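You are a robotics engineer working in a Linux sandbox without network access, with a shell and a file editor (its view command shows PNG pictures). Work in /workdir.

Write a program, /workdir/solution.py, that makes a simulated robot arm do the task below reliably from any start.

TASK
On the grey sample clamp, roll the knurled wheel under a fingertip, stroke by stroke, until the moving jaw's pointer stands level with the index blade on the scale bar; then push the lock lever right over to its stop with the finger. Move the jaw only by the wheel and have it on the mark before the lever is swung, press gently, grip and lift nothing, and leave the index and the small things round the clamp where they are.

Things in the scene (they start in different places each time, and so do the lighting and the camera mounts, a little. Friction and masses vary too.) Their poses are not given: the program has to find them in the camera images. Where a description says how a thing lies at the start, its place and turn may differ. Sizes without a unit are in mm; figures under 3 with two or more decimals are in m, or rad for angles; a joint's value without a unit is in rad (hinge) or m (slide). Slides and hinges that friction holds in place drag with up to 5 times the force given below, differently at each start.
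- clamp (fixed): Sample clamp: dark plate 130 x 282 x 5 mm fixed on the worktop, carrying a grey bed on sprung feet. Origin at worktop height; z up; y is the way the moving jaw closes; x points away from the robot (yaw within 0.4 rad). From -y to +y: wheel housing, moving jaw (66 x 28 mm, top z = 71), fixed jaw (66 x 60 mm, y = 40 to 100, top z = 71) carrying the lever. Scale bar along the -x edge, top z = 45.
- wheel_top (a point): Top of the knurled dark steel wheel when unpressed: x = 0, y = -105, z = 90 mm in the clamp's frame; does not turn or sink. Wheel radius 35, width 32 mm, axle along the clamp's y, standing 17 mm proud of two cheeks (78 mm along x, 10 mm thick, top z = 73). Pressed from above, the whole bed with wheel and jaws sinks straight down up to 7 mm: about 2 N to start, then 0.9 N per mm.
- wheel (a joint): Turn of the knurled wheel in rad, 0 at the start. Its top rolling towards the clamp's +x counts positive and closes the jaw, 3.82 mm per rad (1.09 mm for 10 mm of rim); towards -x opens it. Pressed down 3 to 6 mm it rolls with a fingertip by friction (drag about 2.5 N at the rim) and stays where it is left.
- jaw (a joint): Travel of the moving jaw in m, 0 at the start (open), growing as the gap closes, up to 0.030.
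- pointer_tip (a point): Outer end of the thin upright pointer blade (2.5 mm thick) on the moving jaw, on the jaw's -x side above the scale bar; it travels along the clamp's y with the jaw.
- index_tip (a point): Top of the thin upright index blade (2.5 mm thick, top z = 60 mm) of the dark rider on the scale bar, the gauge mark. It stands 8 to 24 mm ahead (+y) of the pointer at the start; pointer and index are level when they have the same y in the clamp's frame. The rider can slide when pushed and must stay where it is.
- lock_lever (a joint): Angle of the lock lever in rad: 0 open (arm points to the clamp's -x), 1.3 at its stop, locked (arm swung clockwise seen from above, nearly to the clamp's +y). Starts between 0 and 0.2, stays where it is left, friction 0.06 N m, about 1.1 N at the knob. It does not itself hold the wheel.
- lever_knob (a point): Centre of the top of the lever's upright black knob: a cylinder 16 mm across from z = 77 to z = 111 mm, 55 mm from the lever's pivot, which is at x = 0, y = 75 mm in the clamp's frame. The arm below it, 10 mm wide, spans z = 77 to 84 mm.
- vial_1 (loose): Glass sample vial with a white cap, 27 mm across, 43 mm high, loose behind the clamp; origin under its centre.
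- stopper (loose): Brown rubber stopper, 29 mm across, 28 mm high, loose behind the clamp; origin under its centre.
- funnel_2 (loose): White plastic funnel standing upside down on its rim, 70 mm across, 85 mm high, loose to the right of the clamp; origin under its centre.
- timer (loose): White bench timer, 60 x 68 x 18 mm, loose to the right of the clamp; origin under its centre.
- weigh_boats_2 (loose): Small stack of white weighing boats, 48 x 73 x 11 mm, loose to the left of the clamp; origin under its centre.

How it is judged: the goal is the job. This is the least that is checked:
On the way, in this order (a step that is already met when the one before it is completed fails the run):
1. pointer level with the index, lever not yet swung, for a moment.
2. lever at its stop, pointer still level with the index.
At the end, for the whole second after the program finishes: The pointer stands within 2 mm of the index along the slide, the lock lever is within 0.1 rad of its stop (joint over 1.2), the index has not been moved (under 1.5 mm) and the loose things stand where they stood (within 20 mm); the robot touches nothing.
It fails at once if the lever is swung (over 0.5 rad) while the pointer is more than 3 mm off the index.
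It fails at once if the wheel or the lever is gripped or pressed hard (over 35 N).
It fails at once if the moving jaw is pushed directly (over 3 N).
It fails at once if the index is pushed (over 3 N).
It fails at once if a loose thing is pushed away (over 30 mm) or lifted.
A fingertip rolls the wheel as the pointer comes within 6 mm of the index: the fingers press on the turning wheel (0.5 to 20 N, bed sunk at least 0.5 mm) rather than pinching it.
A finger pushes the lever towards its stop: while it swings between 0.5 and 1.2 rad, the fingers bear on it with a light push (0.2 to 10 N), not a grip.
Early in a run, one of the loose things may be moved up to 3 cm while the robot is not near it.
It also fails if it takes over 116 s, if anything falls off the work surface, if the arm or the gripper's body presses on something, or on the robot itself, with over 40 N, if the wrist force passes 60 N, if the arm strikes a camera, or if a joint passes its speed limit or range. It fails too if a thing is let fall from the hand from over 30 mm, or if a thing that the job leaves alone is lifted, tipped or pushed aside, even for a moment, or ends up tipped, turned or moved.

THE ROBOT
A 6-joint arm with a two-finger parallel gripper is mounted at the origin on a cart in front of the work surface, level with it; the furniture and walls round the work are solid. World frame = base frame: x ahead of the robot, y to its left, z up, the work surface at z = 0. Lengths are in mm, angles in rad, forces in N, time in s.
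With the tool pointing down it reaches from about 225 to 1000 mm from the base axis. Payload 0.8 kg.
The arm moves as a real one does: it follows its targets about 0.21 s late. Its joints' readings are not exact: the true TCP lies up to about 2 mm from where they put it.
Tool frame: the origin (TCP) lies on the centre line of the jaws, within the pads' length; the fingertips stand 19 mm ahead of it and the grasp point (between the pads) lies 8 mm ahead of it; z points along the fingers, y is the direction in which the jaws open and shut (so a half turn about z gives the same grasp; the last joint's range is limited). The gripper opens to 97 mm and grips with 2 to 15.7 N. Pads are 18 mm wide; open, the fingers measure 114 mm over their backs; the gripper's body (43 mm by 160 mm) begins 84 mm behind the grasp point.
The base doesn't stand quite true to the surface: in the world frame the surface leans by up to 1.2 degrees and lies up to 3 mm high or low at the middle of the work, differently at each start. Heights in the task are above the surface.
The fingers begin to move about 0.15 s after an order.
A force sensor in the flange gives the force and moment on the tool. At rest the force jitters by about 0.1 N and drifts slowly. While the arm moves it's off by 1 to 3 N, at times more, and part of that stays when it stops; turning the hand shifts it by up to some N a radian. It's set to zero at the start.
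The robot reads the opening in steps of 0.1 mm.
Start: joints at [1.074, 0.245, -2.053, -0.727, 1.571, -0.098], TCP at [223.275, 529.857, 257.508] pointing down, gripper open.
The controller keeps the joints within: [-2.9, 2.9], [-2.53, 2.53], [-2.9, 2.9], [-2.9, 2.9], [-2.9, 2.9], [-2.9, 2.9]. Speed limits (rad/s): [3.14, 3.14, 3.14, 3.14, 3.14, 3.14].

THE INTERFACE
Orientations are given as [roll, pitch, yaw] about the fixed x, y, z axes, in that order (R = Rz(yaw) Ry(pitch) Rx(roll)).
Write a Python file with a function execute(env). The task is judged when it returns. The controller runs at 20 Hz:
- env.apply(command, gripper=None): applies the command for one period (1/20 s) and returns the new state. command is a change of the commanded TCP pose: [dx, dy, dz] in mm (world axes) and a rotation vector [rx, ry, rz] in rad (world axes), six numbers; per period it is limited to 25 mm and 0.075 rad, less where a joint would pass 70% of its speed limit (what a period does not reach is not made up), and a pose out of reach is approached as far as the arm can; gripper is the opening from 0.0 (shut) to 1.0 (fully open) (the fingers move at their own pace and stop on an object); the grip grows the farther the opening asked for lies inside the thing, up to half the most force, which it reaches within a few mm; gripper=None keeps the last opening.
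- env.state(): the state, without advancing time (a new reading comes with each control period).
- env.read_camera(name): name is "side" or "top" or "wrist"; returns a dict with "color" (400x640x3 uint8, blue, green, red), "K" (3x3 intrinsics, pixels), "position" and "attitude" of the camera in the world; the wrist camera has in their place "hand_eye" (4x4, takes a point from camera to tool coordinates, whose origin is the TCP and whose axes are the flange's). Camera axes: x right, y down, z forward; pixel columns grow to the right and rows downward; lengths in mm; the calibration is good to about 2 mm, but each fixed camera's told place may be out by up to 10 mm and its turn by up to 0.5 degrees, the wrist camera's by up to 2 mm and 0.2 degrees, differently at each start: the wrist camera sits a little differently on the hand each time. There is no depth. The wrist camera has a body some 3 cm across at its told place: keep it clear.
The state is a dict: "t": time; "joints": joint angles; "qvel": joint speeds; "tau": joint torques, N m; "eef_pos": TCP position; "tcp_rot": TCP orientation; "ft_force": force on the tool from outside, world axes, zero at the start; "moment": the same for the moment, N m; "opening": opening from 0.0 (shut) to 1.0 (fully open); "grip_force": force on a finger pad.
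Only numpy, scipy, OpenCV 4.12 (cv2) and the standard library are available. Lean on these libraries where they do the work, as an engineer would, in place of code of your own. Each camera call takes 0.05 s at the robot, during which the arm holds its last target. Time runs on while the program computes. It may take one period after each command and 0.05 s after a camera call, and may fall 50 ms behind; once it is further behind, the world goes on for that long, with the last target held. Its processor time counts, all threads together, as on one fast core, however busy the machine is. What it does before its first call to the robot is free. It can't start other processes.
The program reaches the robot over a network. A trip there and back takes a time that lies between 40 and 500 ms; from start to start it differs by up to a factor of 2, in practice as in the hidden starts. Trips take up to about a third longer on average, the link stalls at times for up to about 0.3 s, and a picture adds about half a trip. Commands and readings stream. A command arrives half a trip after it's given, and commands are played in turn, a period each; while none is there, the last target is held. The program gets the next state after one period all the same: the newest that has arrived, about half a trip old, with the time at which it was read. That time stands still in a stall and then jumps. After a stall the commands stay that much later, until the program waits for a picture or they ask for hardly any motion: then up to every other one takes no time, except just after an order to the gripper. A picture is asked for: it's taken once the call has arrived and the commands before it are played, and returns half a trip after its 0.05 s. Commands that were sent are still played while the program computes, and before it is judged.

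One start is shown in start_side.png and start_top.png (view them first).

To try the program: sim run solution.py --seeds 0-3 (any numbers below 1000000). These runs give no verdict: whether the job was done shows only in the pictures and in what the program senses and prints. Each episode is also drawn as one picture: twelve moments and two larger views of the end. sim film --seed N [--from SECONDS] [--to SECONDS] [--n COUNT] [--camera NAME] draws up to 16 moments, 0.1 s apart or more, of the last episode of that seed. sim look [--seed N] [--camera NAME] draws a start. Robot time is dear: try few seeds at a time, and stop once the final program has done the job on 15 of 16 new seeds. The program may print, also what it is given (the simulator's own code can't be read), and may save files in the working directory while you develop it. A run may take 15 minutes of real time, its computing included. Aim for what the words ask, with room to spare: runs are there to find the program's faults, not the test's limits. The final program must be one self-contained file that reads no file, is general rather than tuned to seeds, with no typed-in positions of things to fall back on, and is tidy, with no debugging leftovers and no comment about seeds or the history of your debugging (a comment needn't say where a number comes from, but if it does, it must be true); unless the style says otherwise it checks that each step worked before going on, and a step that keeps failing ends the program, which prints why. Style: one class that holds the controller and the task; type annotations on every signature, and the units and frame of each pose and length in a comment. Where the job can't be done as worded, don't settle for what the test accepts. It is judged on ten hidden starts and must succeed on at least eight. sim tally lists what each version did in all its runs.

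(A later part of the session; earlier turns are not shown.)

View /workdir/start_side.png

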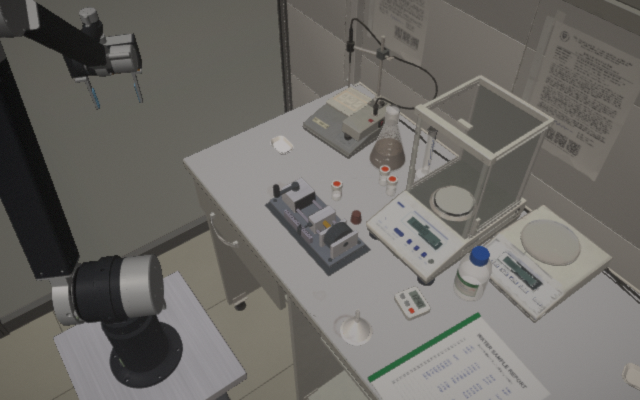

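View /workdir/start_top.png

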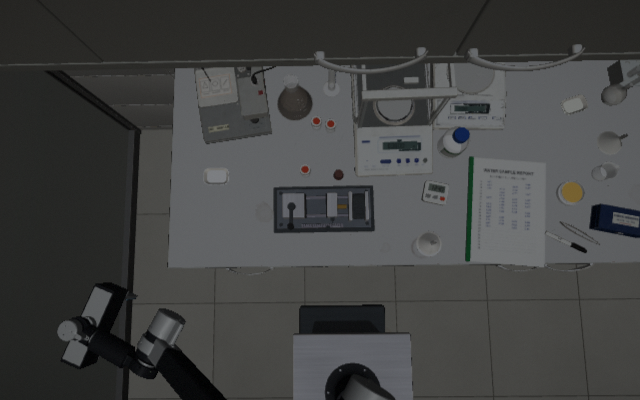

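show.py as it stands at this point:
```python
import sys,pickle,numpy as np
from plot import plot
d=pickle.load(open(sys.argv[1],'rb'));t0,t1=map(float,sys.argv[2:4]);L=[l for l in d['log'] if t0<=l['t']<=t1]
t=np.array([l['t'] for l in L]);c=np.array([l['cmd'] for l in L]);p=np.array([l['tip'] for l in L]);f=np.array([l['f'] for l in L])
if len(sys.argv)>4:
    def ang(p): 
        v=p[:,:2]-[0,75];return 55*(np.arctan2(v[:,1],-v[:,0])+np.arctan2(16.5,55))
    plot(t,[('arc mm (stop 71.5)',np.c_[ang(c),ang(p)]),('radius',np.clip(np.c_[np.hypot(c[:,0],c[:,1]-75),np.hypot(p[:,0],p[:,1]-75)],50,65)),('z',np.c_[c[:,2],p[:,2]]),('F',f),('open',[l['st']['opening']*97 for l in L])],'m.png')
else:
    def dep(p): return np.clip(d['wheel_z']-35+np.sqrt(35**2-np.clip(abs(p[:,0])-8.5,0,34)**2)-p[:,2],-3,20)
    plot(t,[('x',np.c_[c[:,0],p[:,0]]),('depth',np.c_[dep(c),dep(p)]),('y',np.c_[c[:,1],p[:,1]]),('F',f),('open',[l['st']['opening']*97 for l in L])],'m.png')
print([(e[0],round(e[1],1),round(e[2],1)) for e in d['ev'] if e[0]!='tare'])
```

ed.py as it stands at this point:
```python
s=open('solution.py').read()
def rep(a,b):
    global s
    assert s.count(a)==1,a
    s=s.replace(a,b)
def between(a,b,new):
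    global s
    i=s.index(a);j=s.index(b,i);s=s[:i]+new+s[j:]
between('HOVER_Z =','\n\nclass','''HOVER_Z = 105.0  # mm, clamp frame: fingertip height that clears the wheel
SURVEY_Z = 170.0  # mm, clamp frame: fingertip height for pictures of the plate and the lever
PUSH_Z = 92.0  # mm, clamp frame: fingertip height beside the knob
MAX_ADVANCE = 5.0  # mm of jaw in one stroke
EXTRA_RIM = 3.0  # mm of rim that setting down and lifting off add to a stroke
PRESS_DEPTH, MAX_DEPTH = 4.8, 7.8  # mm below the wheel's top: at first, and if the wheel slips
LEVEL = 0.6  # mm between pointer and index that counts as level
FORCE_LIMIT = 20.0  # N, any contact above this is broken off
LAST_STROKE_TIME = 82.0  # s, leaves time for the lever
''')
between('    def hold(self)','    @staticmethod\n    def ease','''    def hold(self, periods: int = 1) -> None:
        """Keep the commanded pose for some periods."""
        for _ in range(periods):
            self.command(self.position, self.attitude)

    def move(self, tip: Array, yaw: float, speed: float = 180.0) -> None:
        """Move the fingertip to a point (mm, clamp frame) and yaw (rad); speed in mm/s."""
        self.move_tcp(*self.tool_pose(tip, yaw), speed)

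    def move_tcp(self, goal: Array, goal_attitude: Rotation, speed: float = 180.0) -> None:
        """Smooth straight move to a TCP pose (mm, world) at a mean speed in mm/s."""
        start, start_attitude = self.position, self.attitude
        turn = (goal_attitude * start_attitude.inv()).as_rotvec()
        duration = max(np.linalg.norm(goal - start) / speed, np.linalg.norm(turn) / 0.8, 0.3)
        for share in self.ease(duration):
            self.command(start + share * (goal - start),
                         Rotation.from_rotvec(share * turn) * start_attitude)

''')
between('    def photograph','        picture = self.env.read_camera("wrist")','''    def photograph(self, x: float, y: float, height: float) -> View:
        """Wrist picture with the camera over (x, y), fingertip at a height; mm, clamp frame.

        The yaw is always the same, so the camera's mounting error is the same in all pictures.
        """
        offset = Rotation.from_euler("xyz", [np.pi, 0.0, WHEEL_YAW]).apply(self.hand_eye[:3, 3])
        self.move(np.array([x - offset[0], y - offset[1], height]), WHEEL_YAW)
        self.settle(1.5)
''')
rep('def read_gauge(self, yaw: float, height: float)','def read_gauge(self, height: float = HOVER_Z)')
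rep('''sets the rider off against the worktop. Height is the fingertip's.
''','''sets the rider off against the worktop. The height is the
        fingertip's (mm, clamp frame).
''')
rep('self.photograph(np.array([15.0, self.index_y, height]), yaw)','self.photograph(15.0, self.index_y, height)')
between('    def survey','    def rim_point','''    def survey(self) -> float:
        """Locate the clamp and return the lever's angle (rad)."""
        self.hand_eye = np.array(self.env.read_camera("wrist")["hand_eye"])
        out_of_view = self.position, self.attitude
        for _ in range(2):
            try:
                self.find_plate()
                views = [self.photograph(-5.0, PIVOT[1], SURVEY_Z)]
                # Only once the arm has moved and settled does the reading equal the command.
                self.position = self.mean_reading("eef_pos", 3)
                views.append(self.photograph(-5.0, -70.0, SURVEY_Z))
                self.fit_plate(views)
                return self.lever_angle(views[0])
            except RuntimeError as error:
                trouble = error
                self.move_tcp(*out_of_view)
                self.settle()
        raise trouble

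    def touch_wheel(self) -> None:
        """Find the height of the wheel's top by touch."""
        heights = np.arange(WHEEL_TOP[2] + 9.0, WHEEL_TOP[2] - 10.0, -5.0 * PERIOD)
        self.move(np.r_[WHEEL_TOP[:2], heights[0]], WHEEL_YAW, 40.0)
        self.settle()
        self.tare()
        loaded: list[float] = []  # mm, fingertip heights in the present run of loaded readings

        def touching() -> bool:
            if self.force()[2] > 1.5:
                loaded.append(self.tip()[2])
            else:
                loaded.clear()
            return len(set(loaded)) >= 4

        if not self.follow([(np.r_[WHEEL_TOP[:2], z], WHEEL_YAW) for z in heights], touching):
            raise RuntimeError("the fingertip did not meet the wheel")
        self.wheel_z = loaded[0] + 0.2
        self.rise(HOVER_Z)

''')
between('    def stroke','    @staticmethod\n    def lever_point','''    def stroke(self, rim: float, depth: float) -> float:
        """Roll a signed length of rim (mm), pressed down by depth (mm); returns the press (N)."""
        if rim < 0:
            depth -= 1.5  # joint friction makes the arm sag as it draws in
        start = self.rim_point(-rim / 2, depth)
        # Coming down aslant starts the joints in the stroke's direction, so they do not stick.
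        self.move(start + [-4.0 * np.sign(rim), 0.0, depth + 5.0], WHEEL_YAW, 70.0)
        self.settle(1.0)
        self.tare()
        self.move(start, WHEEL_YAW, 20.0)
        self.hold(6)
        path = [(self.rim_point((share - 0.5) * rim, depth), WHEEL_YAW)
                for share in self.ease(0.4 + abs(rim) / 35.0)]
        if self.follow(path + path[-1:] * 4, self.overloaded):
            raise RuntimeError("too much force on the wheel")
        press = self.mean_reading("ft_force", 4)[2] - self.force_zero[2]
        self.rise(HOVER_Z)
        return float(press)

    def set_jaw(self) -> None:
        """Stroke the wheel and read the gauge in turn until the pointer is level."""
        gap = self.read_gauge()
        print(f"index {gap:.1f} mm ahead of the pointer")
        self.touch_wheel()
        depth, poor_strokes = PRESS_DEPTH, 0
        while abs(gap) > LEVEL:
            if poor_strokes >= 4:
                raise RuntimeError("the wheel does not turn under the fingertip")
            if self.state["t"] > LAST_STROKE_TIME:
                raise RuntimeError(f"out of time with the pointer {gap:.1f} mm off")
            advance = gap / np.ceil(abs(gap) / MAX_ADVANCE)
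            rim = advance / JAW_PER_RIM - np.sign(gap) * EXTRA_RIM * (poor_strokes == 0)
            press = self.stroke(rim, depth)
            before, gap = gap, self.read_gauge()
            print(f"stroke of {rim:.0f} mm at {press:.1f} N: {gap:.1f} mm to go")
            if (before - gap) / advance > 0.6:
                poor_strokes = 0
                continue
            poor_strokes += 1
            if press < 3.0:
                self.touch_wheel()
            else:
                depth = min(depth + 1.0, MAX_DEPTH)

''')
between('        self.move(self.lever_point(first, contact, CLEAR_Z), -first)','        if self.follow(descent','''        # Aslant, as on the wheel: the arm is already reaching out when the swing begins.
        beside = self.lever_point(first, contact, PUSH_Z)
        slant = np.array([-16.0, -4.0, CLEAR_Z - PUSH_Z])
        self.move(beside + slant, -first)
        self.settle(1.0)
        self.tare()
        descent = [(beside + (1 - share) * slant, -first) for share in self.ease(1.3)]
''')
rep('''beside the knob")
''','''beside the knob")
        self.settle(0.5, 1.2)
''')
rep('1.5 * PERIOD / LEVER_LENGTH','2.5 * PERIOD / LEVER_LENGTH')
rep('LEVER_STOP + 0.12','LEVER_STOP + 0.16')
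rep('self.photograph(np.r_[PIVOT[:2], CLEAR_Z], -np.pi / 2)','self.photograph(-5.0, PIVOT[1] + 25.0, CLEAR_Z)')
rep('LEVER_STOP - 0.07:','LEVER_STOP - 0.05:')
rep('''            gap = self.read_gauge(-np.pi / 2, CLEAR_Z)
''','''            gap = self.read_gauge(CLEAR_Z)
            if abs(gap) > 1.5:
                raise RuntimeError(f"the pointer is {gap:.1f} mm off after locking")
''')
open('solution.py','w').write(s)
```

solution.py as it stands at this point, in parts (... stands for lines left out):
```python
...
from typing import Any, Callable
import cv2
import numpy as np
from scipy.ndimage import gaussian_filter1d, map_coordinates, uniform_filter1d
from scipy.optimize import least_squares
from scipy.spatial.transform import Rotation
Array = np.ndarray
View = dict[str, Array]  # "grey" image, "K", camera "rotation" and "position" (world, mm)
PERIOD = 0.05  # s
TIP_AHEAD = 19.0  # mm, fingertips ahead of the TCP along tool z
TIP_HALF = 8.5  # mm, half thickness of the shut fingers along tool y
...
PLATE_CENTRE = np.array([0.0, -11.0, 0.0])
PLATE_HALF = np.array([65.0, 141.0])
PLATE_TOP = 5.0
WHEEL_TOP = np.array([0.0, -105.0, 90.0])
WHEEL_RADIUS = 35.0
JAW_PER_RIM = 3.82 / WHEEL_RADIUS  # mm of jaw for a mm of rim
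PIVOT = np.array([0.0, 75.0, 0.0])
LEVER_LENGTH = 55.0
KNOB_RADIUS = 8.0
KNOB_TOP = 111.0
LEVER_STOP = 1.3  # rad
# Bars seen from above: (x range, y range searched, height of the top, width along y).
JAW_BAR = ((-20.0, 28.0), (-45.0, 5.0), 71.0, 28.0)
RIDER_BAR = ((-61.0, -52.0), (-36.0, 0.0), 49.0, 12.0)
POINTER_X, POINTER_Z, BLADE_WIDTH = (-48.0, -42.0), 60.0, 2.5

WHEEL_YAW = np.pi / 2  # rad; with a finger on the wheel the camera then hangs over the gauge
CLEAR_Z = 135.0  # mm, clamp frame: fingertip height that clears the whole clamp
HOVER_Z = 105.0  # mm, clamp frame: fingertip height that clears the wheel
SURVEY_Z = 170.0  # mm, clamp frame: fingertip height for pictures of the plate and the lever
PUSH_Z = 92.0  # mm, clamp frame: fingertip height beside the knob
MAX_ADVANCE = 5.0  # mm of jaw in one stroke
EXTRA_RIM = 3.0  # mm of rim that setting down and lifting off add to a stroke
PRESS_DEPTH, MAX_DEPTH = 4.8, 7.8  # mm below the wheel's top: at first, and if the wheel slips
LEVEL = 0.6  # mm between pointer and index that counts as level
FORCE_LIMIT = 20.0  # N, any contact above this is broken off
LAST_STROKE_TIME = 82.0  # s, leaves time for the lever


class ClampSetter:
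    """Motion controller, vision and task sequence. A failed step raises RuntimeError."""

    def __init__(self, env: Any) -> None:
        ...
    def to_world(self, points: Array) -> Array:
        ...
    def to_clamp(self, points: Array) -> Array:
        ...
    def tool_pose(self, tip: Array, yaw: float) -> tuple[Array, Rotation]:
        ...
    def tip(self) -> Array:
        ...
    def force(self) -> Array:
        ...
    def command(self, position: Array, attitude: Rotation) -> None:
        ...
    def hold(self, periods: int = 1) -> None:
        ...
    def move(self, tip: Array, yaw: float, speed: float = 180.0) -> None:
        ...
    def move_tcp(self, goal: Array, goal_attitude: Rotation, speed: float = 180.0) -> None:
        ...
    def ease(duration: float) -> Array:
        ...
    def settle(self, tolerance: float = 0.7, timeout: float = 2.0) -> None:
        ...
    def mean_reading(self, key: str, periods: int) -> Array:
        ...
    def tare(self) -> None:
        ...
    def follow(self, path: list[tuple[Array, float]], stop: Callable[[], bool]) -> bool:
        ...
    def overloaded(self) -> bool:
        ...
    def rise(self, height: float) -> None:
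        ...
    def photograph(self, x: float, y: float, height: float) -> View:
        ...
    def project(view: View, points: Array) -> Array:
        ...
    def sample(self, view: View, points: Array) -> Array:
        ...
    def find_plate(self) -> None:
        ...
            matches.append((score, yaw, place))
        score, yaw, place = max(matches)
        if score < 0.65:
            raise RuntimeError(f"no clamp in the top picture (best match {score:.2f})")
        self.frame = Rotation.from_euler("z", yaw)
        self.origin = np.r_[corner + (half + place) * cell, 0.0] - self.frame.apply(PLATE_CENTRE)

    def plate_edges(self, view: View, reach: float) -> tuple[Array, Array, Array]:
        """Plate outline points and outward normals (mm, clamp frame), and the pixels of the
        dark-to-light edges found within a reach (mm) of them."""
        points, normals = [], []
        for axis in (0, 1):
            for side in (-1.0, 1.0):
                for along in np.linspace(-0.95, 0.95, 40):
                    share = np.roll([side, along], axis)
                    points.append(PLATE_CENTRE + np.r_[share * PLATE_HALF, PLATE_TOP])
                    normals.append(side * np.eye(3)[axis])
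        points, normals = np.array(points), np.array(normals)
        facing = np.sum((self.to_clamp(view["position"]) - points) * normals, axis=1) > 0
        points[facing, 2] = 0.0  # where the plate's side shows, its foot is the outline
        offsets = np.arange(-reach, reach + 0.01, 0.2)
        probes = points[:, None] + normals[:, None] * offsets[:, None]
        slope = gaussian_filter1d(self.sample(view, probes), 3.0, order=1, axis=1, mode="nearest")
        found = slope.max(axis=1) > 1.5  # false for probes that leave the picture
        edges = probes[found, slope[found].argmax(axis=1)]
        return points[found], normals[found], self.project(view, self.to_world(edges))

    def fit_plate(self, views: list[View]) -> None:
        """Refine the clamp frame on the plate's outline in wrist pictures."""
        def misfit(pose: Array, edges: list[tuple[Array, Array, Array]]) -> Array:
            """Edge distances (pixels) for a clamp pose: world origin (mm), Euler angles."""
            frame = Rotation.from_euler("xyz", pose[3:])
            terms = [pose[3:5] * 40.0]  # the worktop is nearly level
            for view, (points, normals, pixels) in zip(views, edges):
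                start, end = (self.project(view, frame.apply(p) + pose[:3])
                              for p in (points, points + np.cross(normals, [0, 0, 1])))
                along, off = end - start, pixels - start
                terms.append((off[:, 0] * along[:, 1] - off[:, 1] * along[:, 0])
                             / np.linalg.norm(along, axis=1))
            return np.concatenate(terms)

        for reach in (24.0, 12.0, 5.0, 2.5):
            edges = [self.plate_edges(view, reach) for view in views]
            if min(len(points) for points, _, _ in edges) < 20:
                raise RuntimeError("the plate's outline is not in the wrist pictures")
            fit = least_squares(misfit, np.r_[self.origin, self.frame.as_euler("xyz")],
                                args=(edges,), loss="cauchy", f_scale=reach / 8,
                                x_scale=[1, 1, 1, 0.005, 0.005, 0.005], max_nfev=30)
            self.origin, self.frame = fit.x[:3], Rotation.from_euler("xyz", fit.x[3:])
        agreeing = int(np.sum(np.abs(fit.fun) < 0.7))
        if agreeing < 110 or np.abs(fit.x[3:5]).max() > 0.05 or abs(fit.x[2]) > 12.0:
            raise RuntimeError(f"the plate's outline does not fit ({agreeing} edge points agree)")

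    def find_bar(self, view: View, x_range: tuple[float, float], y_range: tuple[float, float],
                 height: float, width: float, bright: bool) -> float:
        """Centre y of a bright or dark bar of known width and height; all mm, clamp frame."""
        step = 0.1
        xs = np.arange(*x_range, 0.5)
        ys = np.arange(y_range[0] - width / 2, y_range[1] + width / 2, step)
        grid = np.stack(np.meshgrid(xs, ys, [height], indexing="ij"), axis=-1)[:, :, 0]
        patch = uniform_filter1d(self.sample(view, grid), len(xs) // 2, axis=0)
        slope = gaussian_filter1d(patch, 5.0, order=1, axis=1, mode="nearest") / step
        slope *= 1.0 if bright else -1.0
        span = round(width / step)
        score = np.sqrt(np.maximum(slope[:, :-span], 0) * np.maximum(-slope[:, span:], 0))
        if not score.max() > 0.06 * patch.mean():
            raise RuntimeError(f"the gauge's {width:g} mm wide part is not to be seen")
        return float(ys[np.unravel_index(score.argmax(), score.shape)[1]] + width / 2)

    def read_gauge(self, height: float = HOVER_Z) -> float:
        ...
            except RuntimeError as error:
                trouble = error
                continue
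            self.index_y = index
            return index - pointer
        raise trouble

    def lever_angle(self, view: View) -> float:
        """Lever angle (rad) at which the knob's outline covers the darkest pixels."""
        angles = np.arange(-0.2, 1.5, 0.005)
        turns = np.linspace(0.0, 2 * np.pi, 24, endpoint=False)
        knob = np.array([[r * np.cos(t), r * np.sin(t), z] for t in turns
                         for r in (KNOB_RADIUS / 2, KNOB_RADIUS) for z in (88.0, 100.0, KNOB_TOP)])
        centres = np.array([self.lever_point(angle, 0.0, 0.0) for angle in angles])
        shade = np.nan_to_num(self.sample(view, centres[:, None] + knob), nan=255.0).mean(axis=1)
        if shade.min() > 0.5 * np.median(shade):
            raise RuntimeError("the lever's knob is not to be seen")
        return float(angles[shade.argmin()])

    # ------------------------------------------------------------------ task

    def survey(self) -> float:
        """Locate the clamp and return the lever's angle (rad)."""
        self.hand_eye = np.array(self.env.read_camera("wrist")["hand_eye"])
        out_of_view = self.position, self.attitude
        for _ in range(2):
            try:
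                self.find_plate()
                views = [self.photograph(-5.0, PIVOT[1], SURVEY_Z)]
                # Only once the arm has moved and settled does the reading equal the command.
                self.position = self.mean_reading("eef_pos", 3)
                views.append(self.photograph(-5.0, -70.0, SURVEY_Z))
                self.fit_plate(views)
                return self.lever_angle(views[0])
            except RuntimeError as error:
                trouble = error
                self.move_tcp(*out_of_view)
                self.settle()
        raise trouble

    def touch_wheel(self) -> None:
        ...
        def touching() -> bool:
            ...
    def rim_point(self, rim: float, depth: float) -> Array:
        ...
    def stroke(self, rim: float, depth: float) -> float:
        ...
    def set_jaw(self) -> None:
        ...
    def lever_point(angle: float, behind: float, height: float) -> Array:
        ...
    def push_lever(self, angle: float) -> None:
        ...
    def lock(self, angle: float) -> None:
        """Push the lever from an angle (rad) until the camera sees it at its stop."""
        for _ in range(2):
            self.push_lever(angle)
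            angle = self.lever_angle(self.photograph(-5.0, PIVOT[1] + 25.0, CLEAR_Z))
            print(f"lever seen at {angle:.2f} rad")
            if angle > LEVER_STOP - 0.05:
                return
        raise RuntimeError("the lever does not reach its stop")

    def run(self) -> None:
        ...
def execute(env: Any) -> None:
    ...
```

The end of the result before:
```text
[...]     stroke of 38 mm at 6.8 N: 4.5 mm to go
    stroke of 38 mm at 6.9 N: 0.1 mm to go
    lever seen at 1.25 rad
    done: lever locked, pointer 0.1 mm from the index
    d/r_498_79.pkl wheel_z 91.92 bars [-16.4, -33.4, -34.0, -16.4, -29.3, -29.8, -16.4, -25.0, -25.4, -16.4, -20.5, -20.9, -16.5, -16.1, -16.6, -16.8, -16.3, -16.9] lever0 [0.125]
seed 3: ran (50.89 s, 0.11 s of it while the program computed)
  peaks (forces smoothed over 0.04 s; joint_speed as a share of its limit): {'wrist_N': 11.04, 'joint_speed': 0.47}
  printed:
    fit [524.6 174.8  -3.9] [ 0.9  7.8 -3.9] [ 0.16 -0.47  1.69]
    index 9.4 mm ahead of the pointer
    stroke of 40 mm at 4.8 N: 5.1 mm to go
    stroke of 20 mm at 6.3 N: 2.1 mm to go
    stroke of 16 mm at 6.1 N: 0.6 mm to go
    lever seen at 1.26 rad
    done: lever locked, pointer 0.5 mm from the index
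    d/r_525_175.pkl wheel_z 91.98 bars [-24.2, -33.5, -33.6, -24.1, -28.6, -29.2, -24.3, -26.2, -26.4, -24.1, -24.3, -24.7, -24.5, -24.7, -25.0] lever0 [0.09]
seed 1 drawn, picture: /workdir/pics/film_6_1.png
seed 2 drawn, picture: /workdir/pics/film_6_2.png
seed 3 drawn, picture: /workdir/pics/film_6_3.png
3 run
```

```bash
cd /workdir; cat > off2.py <<'E'
import pickle,sys,numpy as np,cv2,solution as S
from scipy.spatial.transform import Rotation as Ro
np.set_printoptions(precision=2,suppress=True,linewidth=160)
def load(fn):
    d=pickle.load(open(fn,'rb'))
    class E:
        def state(s): return d['log'][0]['st']
    c=S.ClampSetter(E());c.origin=d['origin'];c.frame=Ro.from_matrix(d['frame'])
    V=[dict(v,grey=v['grey'].astype(float)) for v in d['views']]
    return d,c,V
def draw(c,v,reach=2.5):
    im=cv2.cvtColor(v['grey'].astype('u1'),8);im=cv2.resize(im,None,fx=2,fy=2)
    P,N,e=c.plate_edges(v,reach)
    for p in c.project(v,c.to_world(P)): cv2.circle(im,tuple(np.int32(p*2+1)),1,(0,0,255),-1)
    for p in e: cv2.circle(im,tuple(np.int32(p*2+1)),1,(0,255,0),-1)
    return im[:,380:900]
if __name__=='__main__':
    rows=[]
    for fn in sys.argv[1:]:
        d,c,V=load(fn);print(c.origin,c.frame.as_euler('xyz',degrees=True))
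        rows.append(np.hstack([draw(c,V[0]),draw(c,V[1]),draw(c,V[-2])]))
    cv2.imwrite('z.png',np.vstack(rows))
E
python3 off2.py d/r_546_237.pkl d/r_498_79.pkl; python3 show.py d/r_498_79.pkl 42 56 l
```

View /workdir/z.png

View /workdir/m.png

```text
[546.   236.84 -11.61] [10.79 -1.25 19.51]
[498.25  78.65  -3.18] [  0.44   0.75 -19.42]
[('touch_wheel', 9.9, 13.8), ('stroke', 13.8, 18.6), ('stroke', 20.2, 24.9), ('stroke', 26.6, 31.1), ('stroke', 32.8, 37.4), ('push_lever', 39.1, 53.6)]
```

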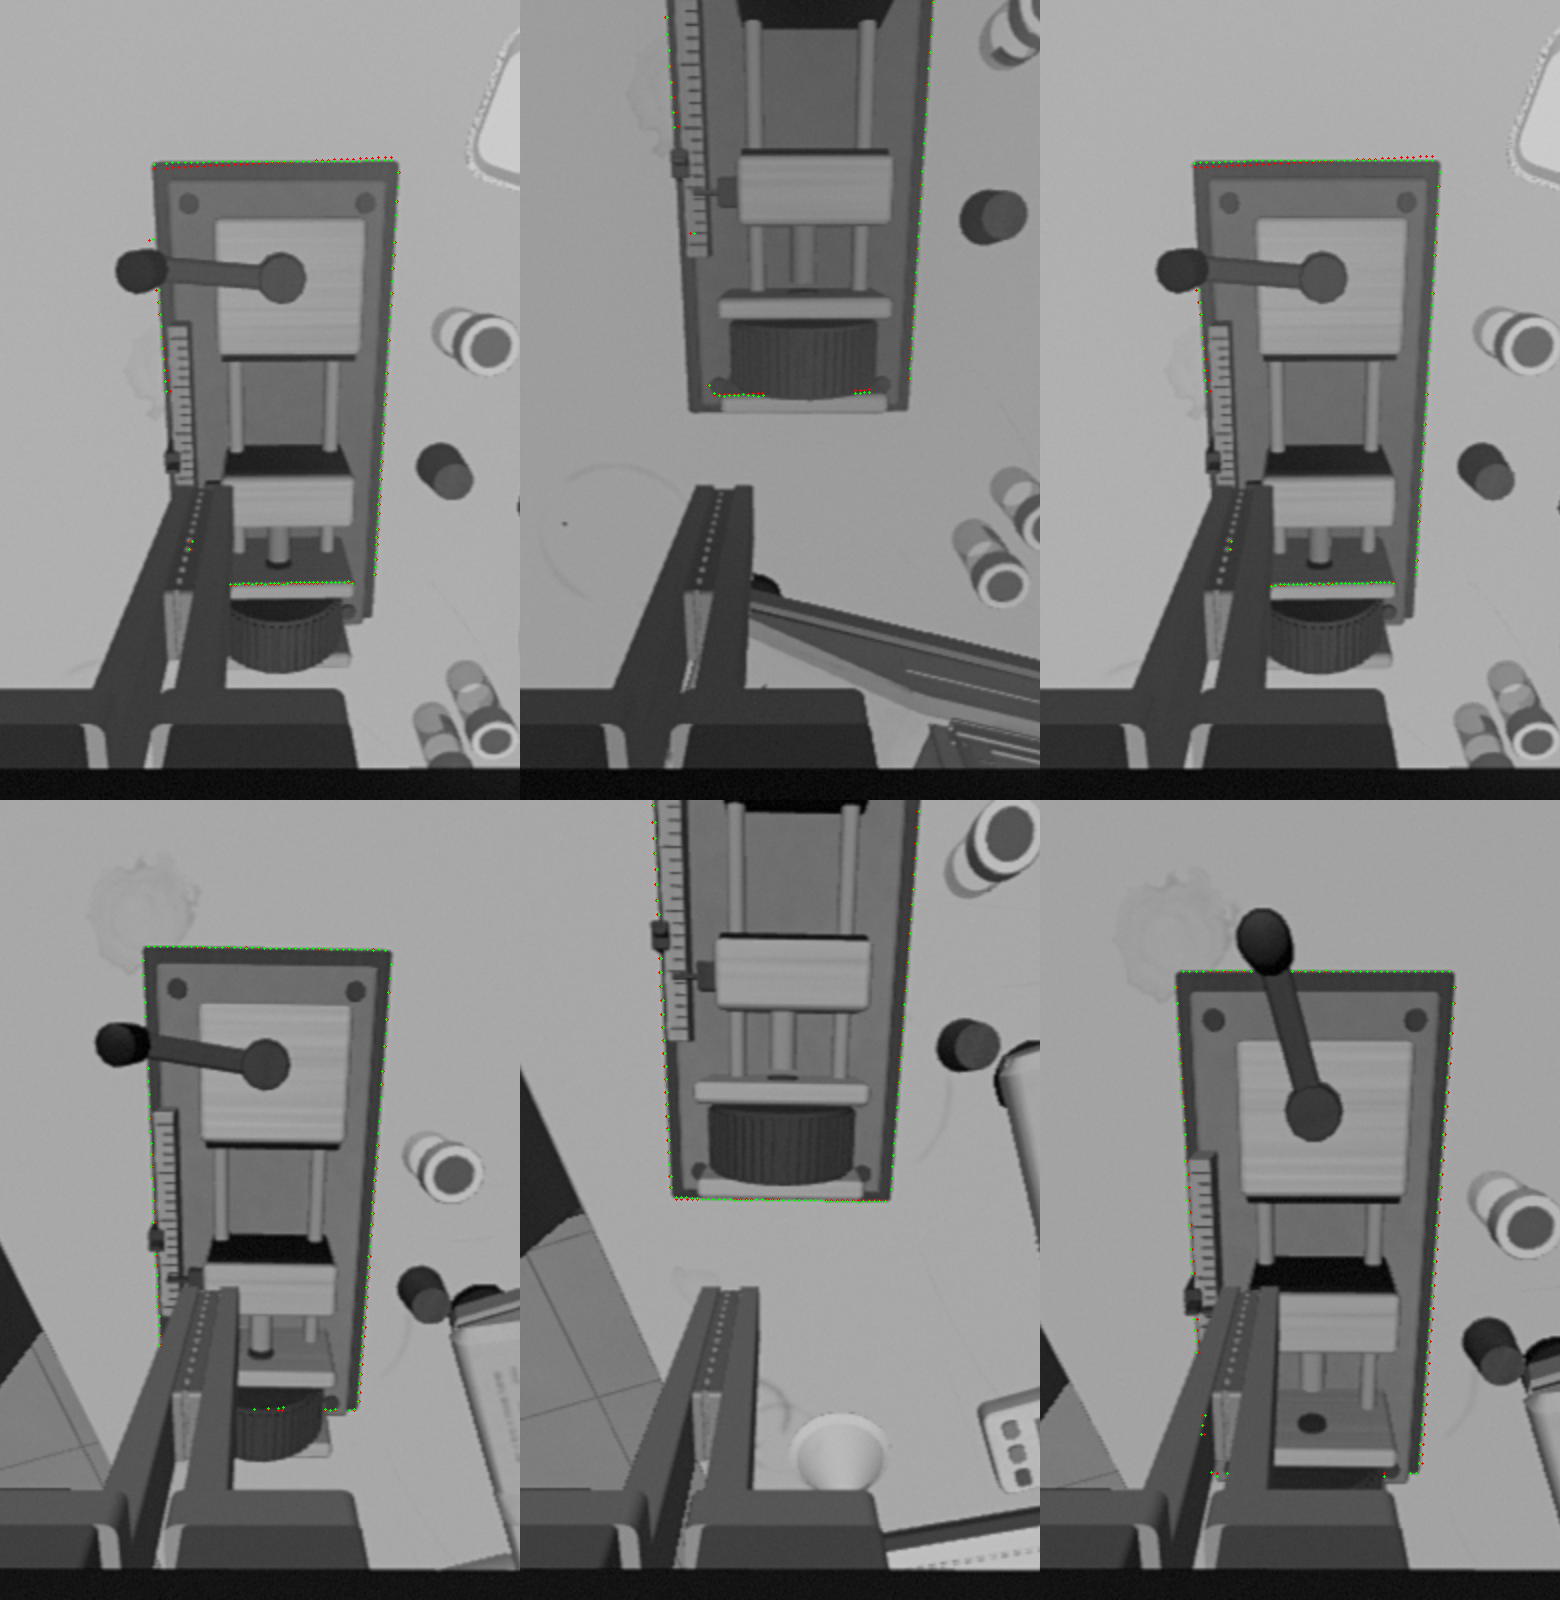

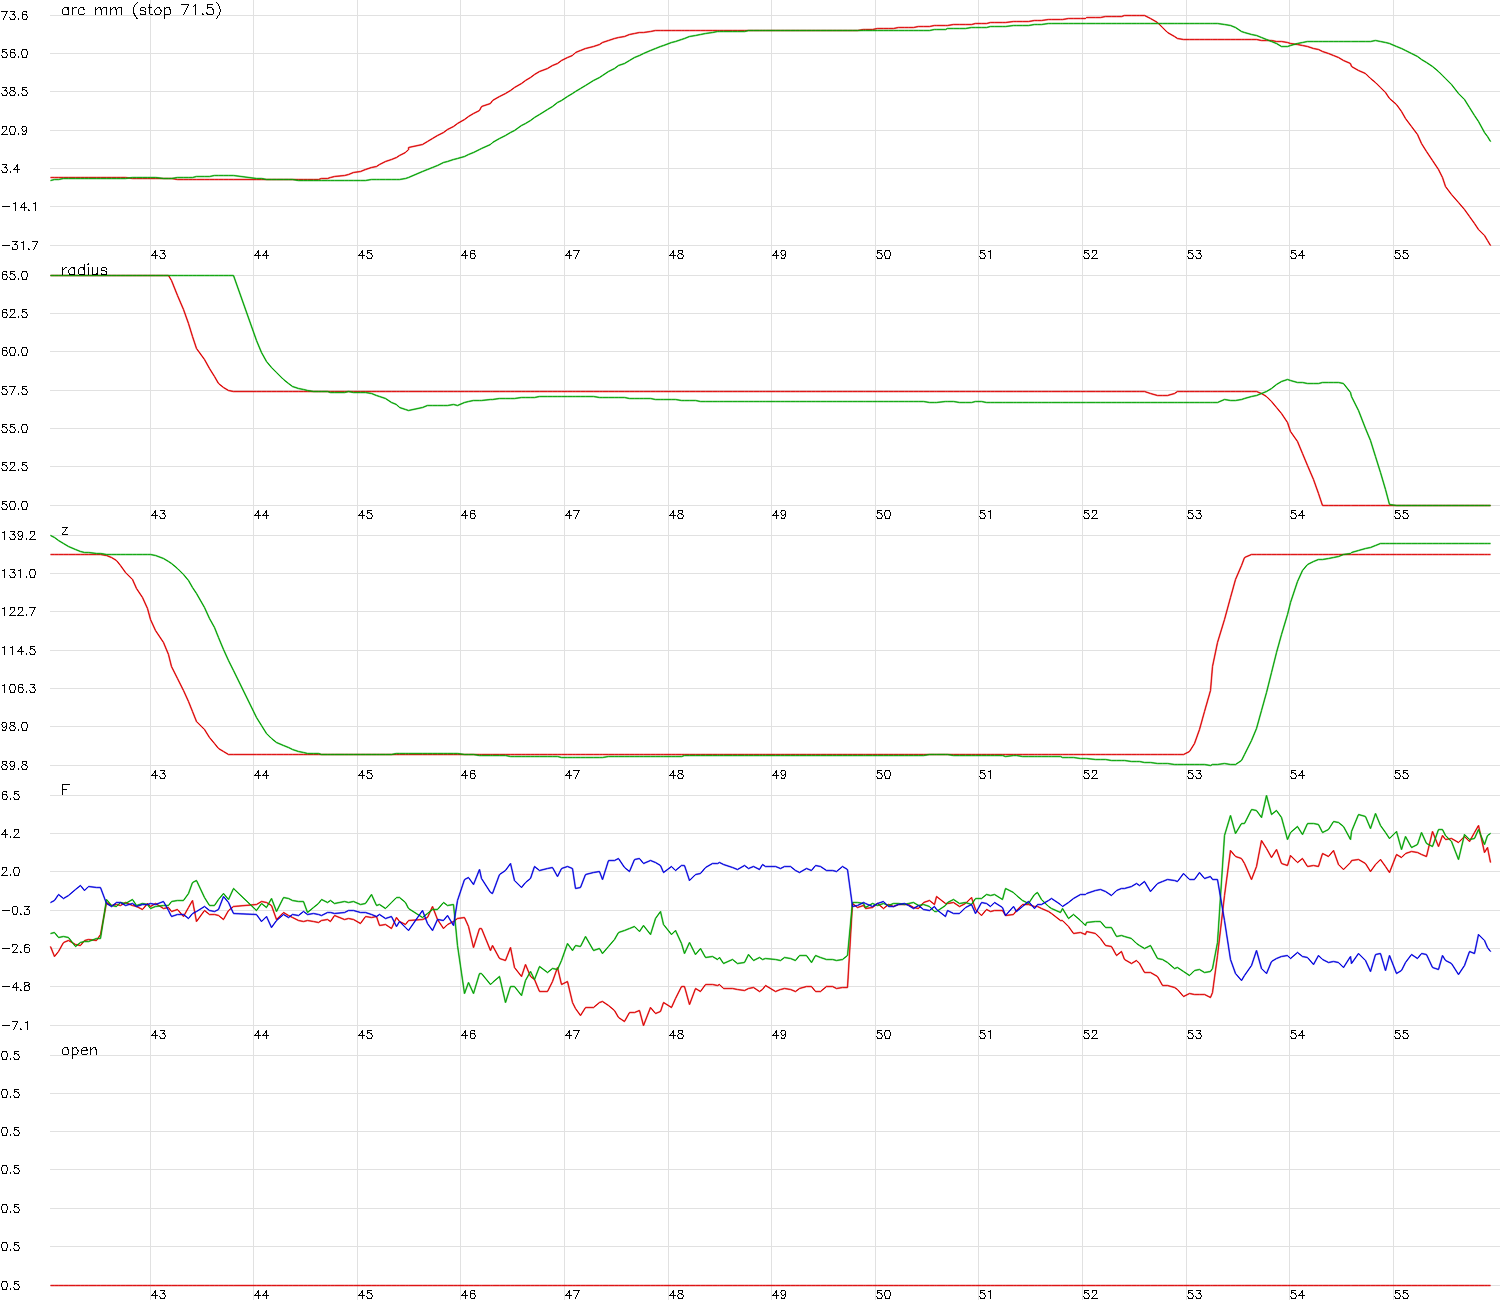

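```bash
cd /workdir; cat > off3.py <<'E'
from off2 import *
def rect(c,v,z,x0,x1,y0,y1,k=5):
    x,y=np.meshgrid(np.arange(x0,x1,1/k),np.arange(y1,y0,-1/k));g=np.nan_to_num(c.sample(v,np.dstack([x,y,x*0+z])));im=cv2.cvtColor(np.clip(g*1.3,0,255).astype('u1'),8)
    f=lambda x,y:(int(round((x-x0)*k)),int(round((y1-y)*k)));return im,f
rows=[]
for fn in sys.argv[1:]:
    d,c,V=load(fn);r=[]
    for v,z in((V[0],71),(V[-2],84),(V[-2],111)):
        im,f=rect(c,v,z,-45,45,35,145)
        cv2.rectangle(im,f(-29,100),f(37,40),(0,255,0));cv2.circle(im,f(0,75),50,(0,0,255));p=c.lever_point(1.3,0,0);cv2.circle(im,f(*p[:2]),40,(0,0,255));cv2.line(im,f(0,75),f(*p[:2]),(0,0,255));r.append(im)
    im,f=rect(c,V[2],73,-45,45,-135,-25);cv2.rectangle(im,f(-39,-76),f(39,-86),(0,255,0));cv2.rectangle(im,f(-39,-124),f(39,-134),(0,255,0));r.append(im)
    rows.append(np.hstack(r))
cv2.imwrite('z.png',np.vstack(rows))
E
python3 off3.py d/r_498_79.pkl d/r_525_175.pkl
```

View /workdir/z.png

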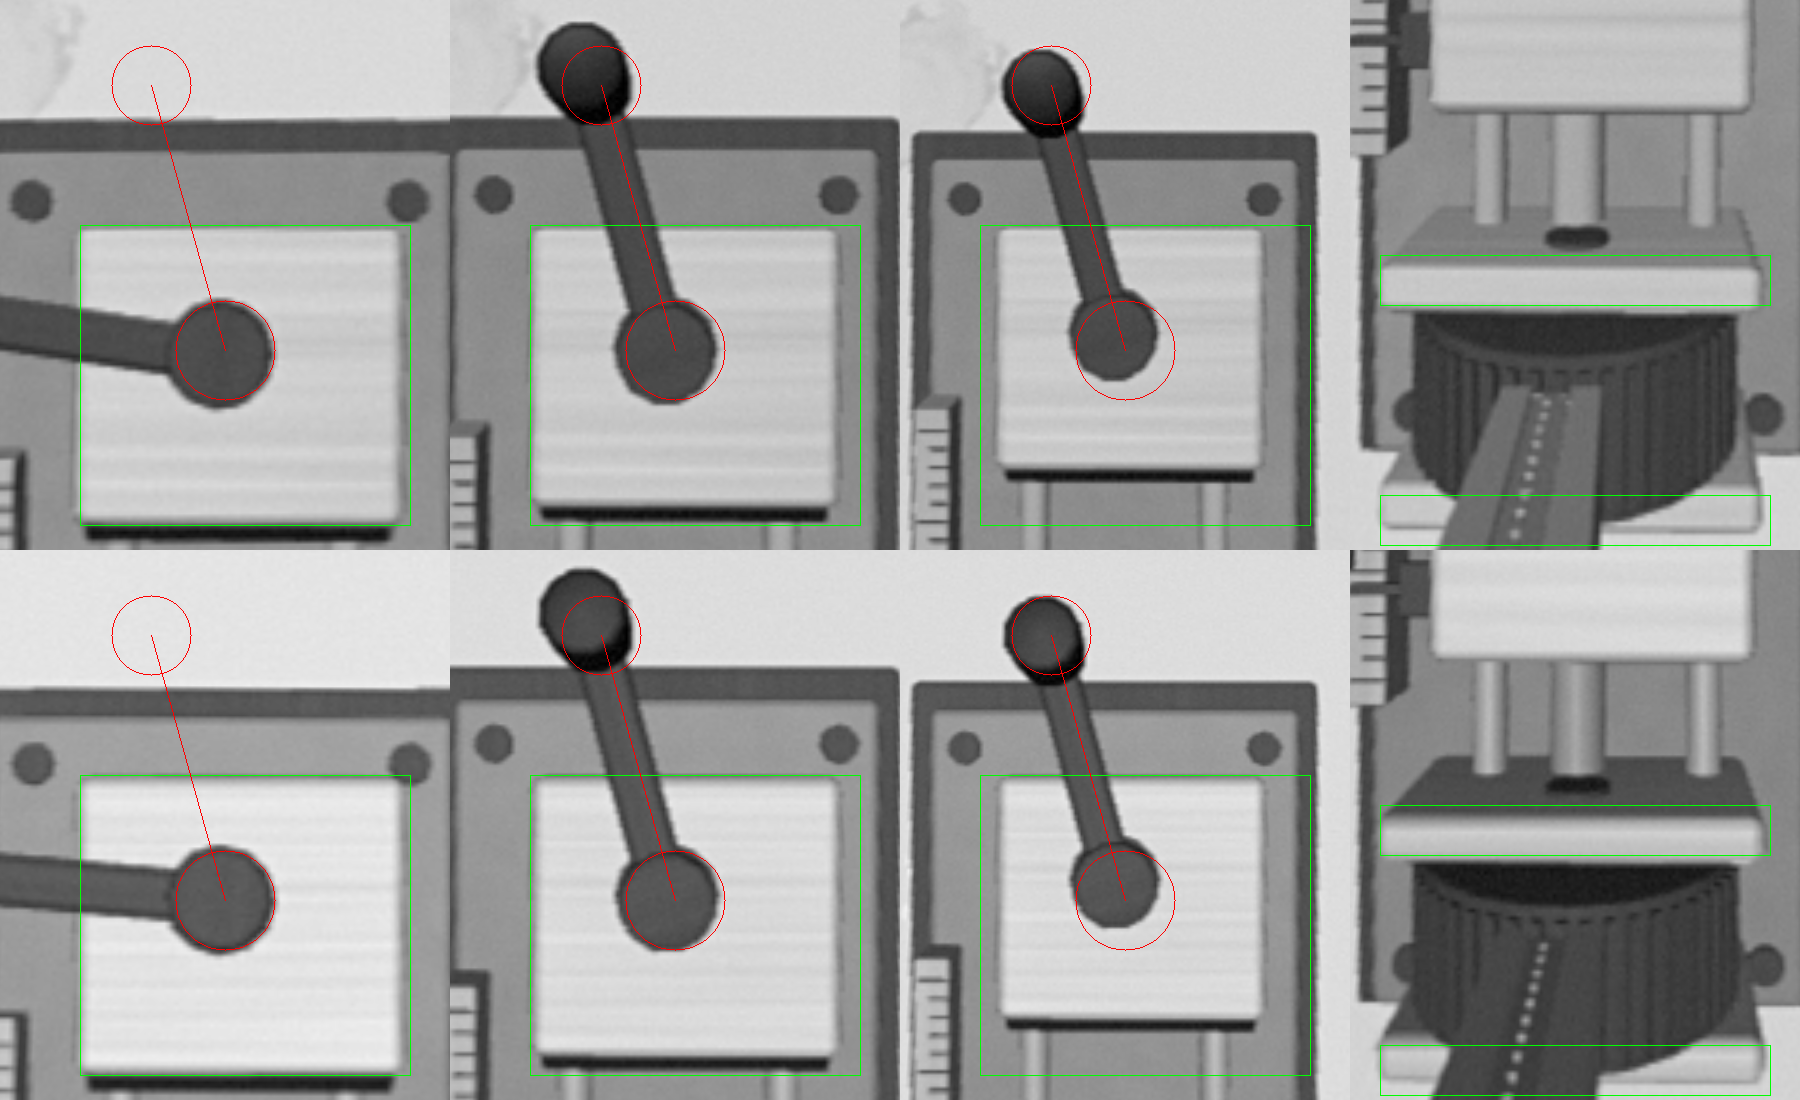

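```bash
cd /workdir; cat > ed2.py <<'E'
exec(open('ed.py').read().split("between('HOVER_Z")[0])
between('    def plate_edges','        offsets = np.arange(-reach','''    def outline_contrast(self, view: View, points: Array, outward: Array) -> Array:
        """How much lighter it is outside than inside each of some candidate outlines.

        Points (candidate, point, 3) and the outward steps from them are in mm, clamp frame.
        """
        step = self.sample(view, points + outward) - self.sample(view, points - outward)
        return np.nan_to_num(step).mean(axis=1)

    @staticmethod
    def shifts(reach: float, step: float) -> Array:
        """Square grid of level shifts (mm)."""
        line = np.arange(-reach, reach + step / 2, step)
        return np.array([[x, y, 0.0] for x in line for y in line])

    def plate_outline(self, view: View) -> tuple[Array, Array]:
        """Points (mm, clamp frame) and outward normals of the plate's outline near the camera,
        where neither the clamp's upper parts nor the fingers hide it."""
        points, normals = [], []
        for axis in (0, 1):
            for side in (-1.0, 1.0):
                for along in np.linspace(-0.95, 0.95, 50):
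                    share = np.roll([side, along], axis)
                    points.append(PLATE_CENTRE + np.r_[share * PLATE_HALF, PLATE_TOP])
                    normals.append(side * np.eye(3)[axis])
        points, normals = np.array(points), np.array(normals)
        near = np.abs(points[:, 1] - self.to_clamp(view["position"])[1]) < 105.0
        return points[near], normals[near]

    def plate_edges(self, view: View, reach: float) -> tuple[Array, Array, Array]:
        """Outline points (mm, clamp frame) with a dark-to-light edge within a reach (mm), their
        normals, and the pixels of those edges."""
        points, normals = self.plate_outline(view)
''')
rep('''            terms = [pose[3:5] * 40.0]  # the worktop is nearly level
''','''            terms = []
''')
between('        for reach in (24.0','    def find_bar','''        shifts = self.shifts(30.0, 2.0)
        contrast = np.zeros(len(shifts))
        for view in views:
            points, normals = self.plate_outline(view)
            contrast += self.outline_contrast(view, points + shifts[:, None], 2.5 * normals)
        self.origin = self.to_world(shifts[contrast.argmax()])
        limits = np.array([np.inf, np.inf, 10.0, 0.035, 0.035, np.inf])  # a nearly level worktop
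        for reach in (6.0, 4.0, 2.5):
            edges = [self.plate_edges(view, reach) for view in views]
            if min(len(points) for points, _, _ in edges) < 30:
                raise RuntimeError("the plate's outline is not in the wrist pictures")
            fit = least_squares(misfit, np.r_[self.origin, self.frame.as_euler("xyz")],
                                args=(edges,), bounds=(-limits, limits), loss="cauchy",
                                f_scale=reach / 5, x_scale=[1, 1, 1, 0.005, 0.005, 0.005],
                                max_nfev=30)
            self.origin, self.frame = fit.x[:3], Rotation.from_euler("xyz", fit.x[3:])
        agreeing = int(np.sum(np.abs(fit.fun) < 1.0))
        if agreeing < 120:
            raise RuntimeError(f"the plate's outline does not fit ({agreeing} edge points agree)")

''')
between('    def lever_angle','    # ------------------------------------------------------------------ task','''    def lever_angle(self, view: View) -> float:
        """Lever angle (rad): the direction of its dark arm from its hub, both in one picture."""
        turns = np.linspace(0.0, 2 * np.pi, 36, endpoint=False)
        ring = np.column_stack([np.cos(turns), np.sin(turns), np.zeros_like(turns)])
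        hubs = PIVOT + [0.0, 0.0, ARM_TOP] + self.shifts(6.0, 0.4)
        hub = hubs[self.outline_contrast(view, hubs[:, None] + HUB_RADIUS * ring, ring).argmax()]
        angles = np.arange(-0.2, 1.5, 0.005)
        frames = Rotation.from_euler("z", -angles[:, None]).as_matrix().transpose(0, 2, 1)
        flanks = np.array([[-along, side * ARM_HALF, 0.0]
                           for along in np.arange(13.0, 44.0) for side in (-1.0, 1.0)])
        outward = np.sign(flanks) * [0.0, 0.8, 0.0]
        contrast = self.outline_contrast(view, hub + flanks @ frames, outward @ frames)
        if contrast.max() < 12.0:
            raise RuntimeError("the lever is not to be seen")
        return float(angles[contrast.argmax()])

''')
rep('KNOB_TOP = 111.0\n','HUB_RADIUS = 10.0\nARM_HALF, ARM_TOP = 5.0, 84.0\n')
rep('-5.0, -70.0, SURVEY_Z','-5.0, -90.0, SURVEY_Z')
rep('for pictures of the plate and the lever','for pictures of the plate')
rep('self.photograph(-5.0, PIVOT[1] + 25.0, CLEAR_Z)','self.photograph(0.0, PIVOT[1] + 20.0, CLEAR_Z)')
open('solution.py','w').write(s)
E
python3 ed2.py; cat > off4.py <<'E'
from off2 import *
import time
rng=np.random.default_rng(0)
for fn in sys.argv[1:]:
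    d,c,V=load(fn);o=d['origin'].copy();yaw=c.frame.as_euler('xyz')[2]
    if '546_237' in fn: o=np.array([553,232,0.]);yaw=.34
    for k in range(5):
        c.origin=np.r_[o[:2]+rng.uniform(-20,20,2),0];c.frame=Ro.from_euler('z',yaw+rng.uniform(-.03,.03));t=time.process_time()
        try: c.fit_plate(V[:2]);print(fn,c.origin,c.frame.as_euler('xyz',degrees=True),'%.3f %.3f'%(c.lever_angle(V[0]),c.lever_angle(V[-2])),round(time.process_time()-t,2))
        except RuntimeError as e: print(fn,e)
E
sed 's/^        if agreeing < 120/        print(agreeing,len(fit.fun),end=" ")\n&/; s/^        if contrast.max() < 12.0/        print(round(contrast.max()),end=" ")\n&/' solution.py > /tmp/solution.py; cp off2.py off4.py /tmp/; python3 /tmp/off4.py d/r_*.pkl
```

```text
218 218 78 73 d/r_498_79.pkl [498.38  78.59  -3.29] [  0.38  -0.11 -19.35] 0.130 1.305 0.34
218 218 80 73 d/r_498_79.pkl [498.37  78.59  -3.31] [  0.38  -0.04 -19.35] 0.145 1.300 0.19
218 218 80 72 d/r_498_79.pkl [498.37  78.6   -3.32] [  0.37  -0.16 -19.34] 0.140 1.295 0.16
218 218 81 73 d/r_498_79.pkl [498.38  78.59  -3.3 ] [  0.37  -0.08 -19.35] 0.140 1.300 0.17
218 218 80 73 d/r_498_79.pkl [498.37  78.6   -3.32] [  0.36  -0.05 -19.35] 0.145 1.300 0.25
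217 218 87 77 d/r_525_175.pkl [524.68 174.83  -3.89] [ 0.18 -0.72  1.72] 0.100 1.295 0.22
217 218 87 77 d/r_525_175.pkl [524.68 174.83  -3.88] [ 0.18 -0.74  1.72] 0.100 1.295 0.24
217 218 87 77 d/r_525_175.pkl [524.66 174.82  -3.87] [ 0.19 -0.79  1.72] 0.100 1.300 0.22
217 218 87 76 d/r_525_175.pkl [524.66 174.82  -3.87] [ 0.19 -0.81  1.72] 0.100 1.290 0.22
217 218 86 77 d/r_525_175.pkl [524.68 174.84  -3.9 ] [ 0.17 -0.66  1.73] 0.100 1.295 0.22
218 220 84 69 d/r_537_204.pkl [537.18 203.98   2.05] [ 0.52 -0.34  6.31] 0.025 1.305 0.22
218 220 84 69 d/r_537_204.pkl [537.18 203.99   2.03] [ 0.5  -0.35  6.31] 0.025 1.305 0.22
218 220 84 68 d/r_537_204.pkl [537.17 203.99   2.04] [ 0.5  -0.38  6.31] 0.025 1.310 0.22
218 220 84 69 d/r_537_204.pkl [537.18 203.98   2.04] [ 0.51 -0.35  6.31] 0.025 1.305 0.22
218 220 83 69 d/r_537_204.pkl [537.17 203.98   2.04] [ 0.52 -0.41  6.31] 0.025 1.295 0.19
206 220 57 57 d/r_546_237.pkl [544.8  235.99  -2.49] [-0.42  2.01 17.47] 0.075 0.075 0.15
205 220 57 57 d/r_546_237.pkl [544.79 236.    -2.51] [-0.45  2.01 17.46] 0.075 0.070 0.23
207 220 57 57 d/r_546_237.pkl [544.8  235.99  -2.51] [-0.44  2.01 17.47] 0.075 0.075 0.25
206 220 57 57 d/r_546_237.pkl [544.79 235.99  -2.47] [-0.41  2.01 17.46] 0.075 0.075 0.24
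205 220 57 57 d/r_546_237.pkl [544.8  236.    -2.49] [-0.43  2.01 17.47] 0.075 0.075 0.2
```

```bash
cd /workdir; cat > ed3.py <<'E'
exec(open('ed.py').read().split("between('HOVER_Z")[0])
rep('''            terms = []
''','''            terms = [np.repeat(pose[3:5] * 25.0, 20)]  # the worktop is nearly level
''')
rep('''  # a nearly level worktop
        for reach''','''  # mm and rad
        for reach''')
rep('np.abs(fit.fun) < 1.0))\n        if agreeing < 120','np.abs(fit.fun[40:]) < 1.0))\n        if agreeing < 120')
between('    def lever_angle','        angles = np.arange(-0.2','''    def find_hub(self, view: View) -> Array:
        """Centre of the lever's dark hub at the height of its arm: mm, clamp frame."""
        turns = np.linspace(0.0, 2 * np.pi, 36, endpoint=False)
        ring = np.column_stack([np.cos(turns), np.sin(turns), np.zeros_like(turns)])
        hubs = PIVOT + [0.0, 0.0, ARM_TOP] + self.shifts(6.0, 0.4)
        contrast = self.outline_contrast(view, hubs[:, None] + HUB_RADIUS * ring, ring)
        if contrast.max() < MIN_CONTRAST:
            raise RuntimeError("the lever's hub is not to be seen")
        return hubs[contrast.argmax()]

    def lever_angle(self, view: View) -> float:
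        """Lever angle (rad): the direction of its dark arm from its hub, both in one picture."""
        hub = self.find_hub(view)
''')
rep('contrast.max() < 12.0','contrast.max() < MIN_CONTRAST')
rep('FORCE_LIMIT =','MIN_CONTRAST = 12.0  # grey levels across the outline of the lever\nFORCE_LIMIT =')
rep('''                return self.lever_angle(views[0])
''','''                # The flat plate tells little of the lean; the hub pins the frame at working height.
                self.origin = self.to_world((self.find_hub(views[0]) - PIVOT) * [1.0, 1.0, 0.0])
                return self.lever_angle(views[0])
''')
rep('''            terms = [np.repeat(pose[3:5] * 25.0, 20)]  # the worktop is nearly level
''','''            terms = [np.repeat(pose[3:5] * 25.0, votes)]
''')
rep('''        def misfit(pose''','''        votes = 20  # edge points' worth of belief that the worktop is nearly level

        def misfit(pose''')
rep('fit.fun[40:]','fit.fun[2 * votes:]')
open('solution.py','w').write(s)
E
python3 ed3.py; sed -i 's/range(5)/range(2)/; s/round(time.process_time()-t,2)/c.find_hub(V[0])/' off4.py; python3 off4.py d/r_*.pkl; cat solution.py devtail.py > dev.py; sim run dev.py --seeds 1,4,5
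```

```text
d/r_498_79.pkl [498.39  78.67  -3.42] [  0.18   0.01 -19.36] 0.130 1.295 [-0.4 74.6 84. ]
d/r_498_79.pkl [498.38  78.67  -3.41] [  0.2    0.01 -19.36] 0.130 1.300 [-0.4 74.6 84. ]
d/r_525_175.pkl [524.76 174.86  -3.93] [ 0.12 -0.19  1.75] 0.095 1.300 [-1.2 74.6 84. ]
d/r_525_175.pkl [524.75 174.87  -3.92] [ 0.11 -0.18  1.74] 0.095 1.300 [-1.2 74.6 84. ]
d/r_537_204.pkl [537.19 204.08   1.93] [ 0.29 -0.07  6.31] 0.025 1.305 [ 0.4 74.6 84. ]
d/r_537_204.pkl [537.19 204.08   1.94] [ 0.3  -0.06  6.32] 0.025 1.305 [ 0.4 74.6 84. ]
d/r_546_237.pkl [544.55 235.92  -2.87] [-0.22  0.13 17.47] 0.070 0.065 [ 1.2 75.  84. ]
d/r_546_237.pkl [544.56 235.9   -2.83] [-0.22  0.16 17.48] 0.070 0.070 [ 0.8 75.  84. ]
seed 1: ran (52.78 s, 0.57 s of it while the program computed)
  peaks (forces smoothed over 0.04 s; joint_speed as a share of its limit): {'wrist_N': 11.53, 'joint_speed': 0.44}
  printed:
    fit [544.7 235.9  -3. ] [  5.9 -14.6  -3. ] [ 0.04  0.25 17.56]
    index 12.8 mm ahead of the pointer
    stroke of 36 mm at 5.2 N: 8.8 mm to go
    stroke of 37 mm at 5.0 N: 4.2 mm to go
    stroke of 35 mm at 6.4 N: -0.1 mm to go
    lever seen at 1.30 rad
    done: lever locked, pointer 0.1 mm from the index
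    d/r_545_237.pkl wheel_z 92.16 bars [-21.0, -33.9, -33.8, -21.0, -29.7, -29.8, -21.0, -25.1, -25.2, -20.9, -20.9, -20.8, -21.5, -21.5, -21.6] lever0 [0.07]
seed 4: ran (55.04 s, 0.32 s of it while the program computed)
  peaks (forces smoothed over 0.04 s; joint_speed as a share of its limit): {'wrist_N': 8.43, 'joint_speed': 0.47}
  printed:
    fit [490.4 213.5  -1. ] [ 7.6 -6.9 -1. ] [ -0.3    0.21 -19.72]
    index 17.4 mm ahead of the pointer
    stroke of 37 mm at 6.7 N: 13.5 mm to go
    stroke of 38 mm at 6.6 N: 9.0 mm to go
    stroke of 38 mm at 6.3 N: 4.7 mm to go
    stroke of 40 mm at 6.0 N: 0.2 mm to go
    lever seen at 1.30 rad
    done: lever locked, pointer -0.0 mm from the index
    d/r_491_214.pkl wheel_z 94.39 bars [-16.1, -33.6, -33.5, -16.2, -29.4, -29.7, -16.2, -25.0, -25.2, -16.1, -20.7, -20.8, -16.2, -15.9, -16.4, -16.5, -16.3, -16.5] lever0 [0.075]
seed 5: ran (43.68 s, 0.34 s of it while the program computed)
  peaks (forces smoothed over 0.04 s; joint_speed as a share of its limit): {'wrist_N': 10.22, 'joint_speed': 0.47}
  printed:
    fit [495.6 226.5  -1.6] [-0.6 -0.3 -1.6] [  0.33   0.1  -11.01]
    index 8.8 mm ahead of the pointer
    stroke of 37 mm at 6.5 N: 4.7 mm to go
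    stroke of 40 mm at 7.3 N: 0.2 mm to go
    lever seen at 1.29 rad
    done: lever locked, pointer -0.0 mm from the index
    d/r_495_226.pkl wheel_z 92.16 bars [-24.6, -33.7, -33.4, -24.6, -29.4, -29.3, -24.6, -24.9, -24.8, -24.9, -25.2, -24.9] lever0 [0.07]
seed 1 drawn, picture: /workdir/pics/film_9_1.png
seed 4 drawn, picture: /workdir/pics/film_9_4.png
seed 5 drawn, picture: /workdir/pics/film_9_5.png
3 run
```

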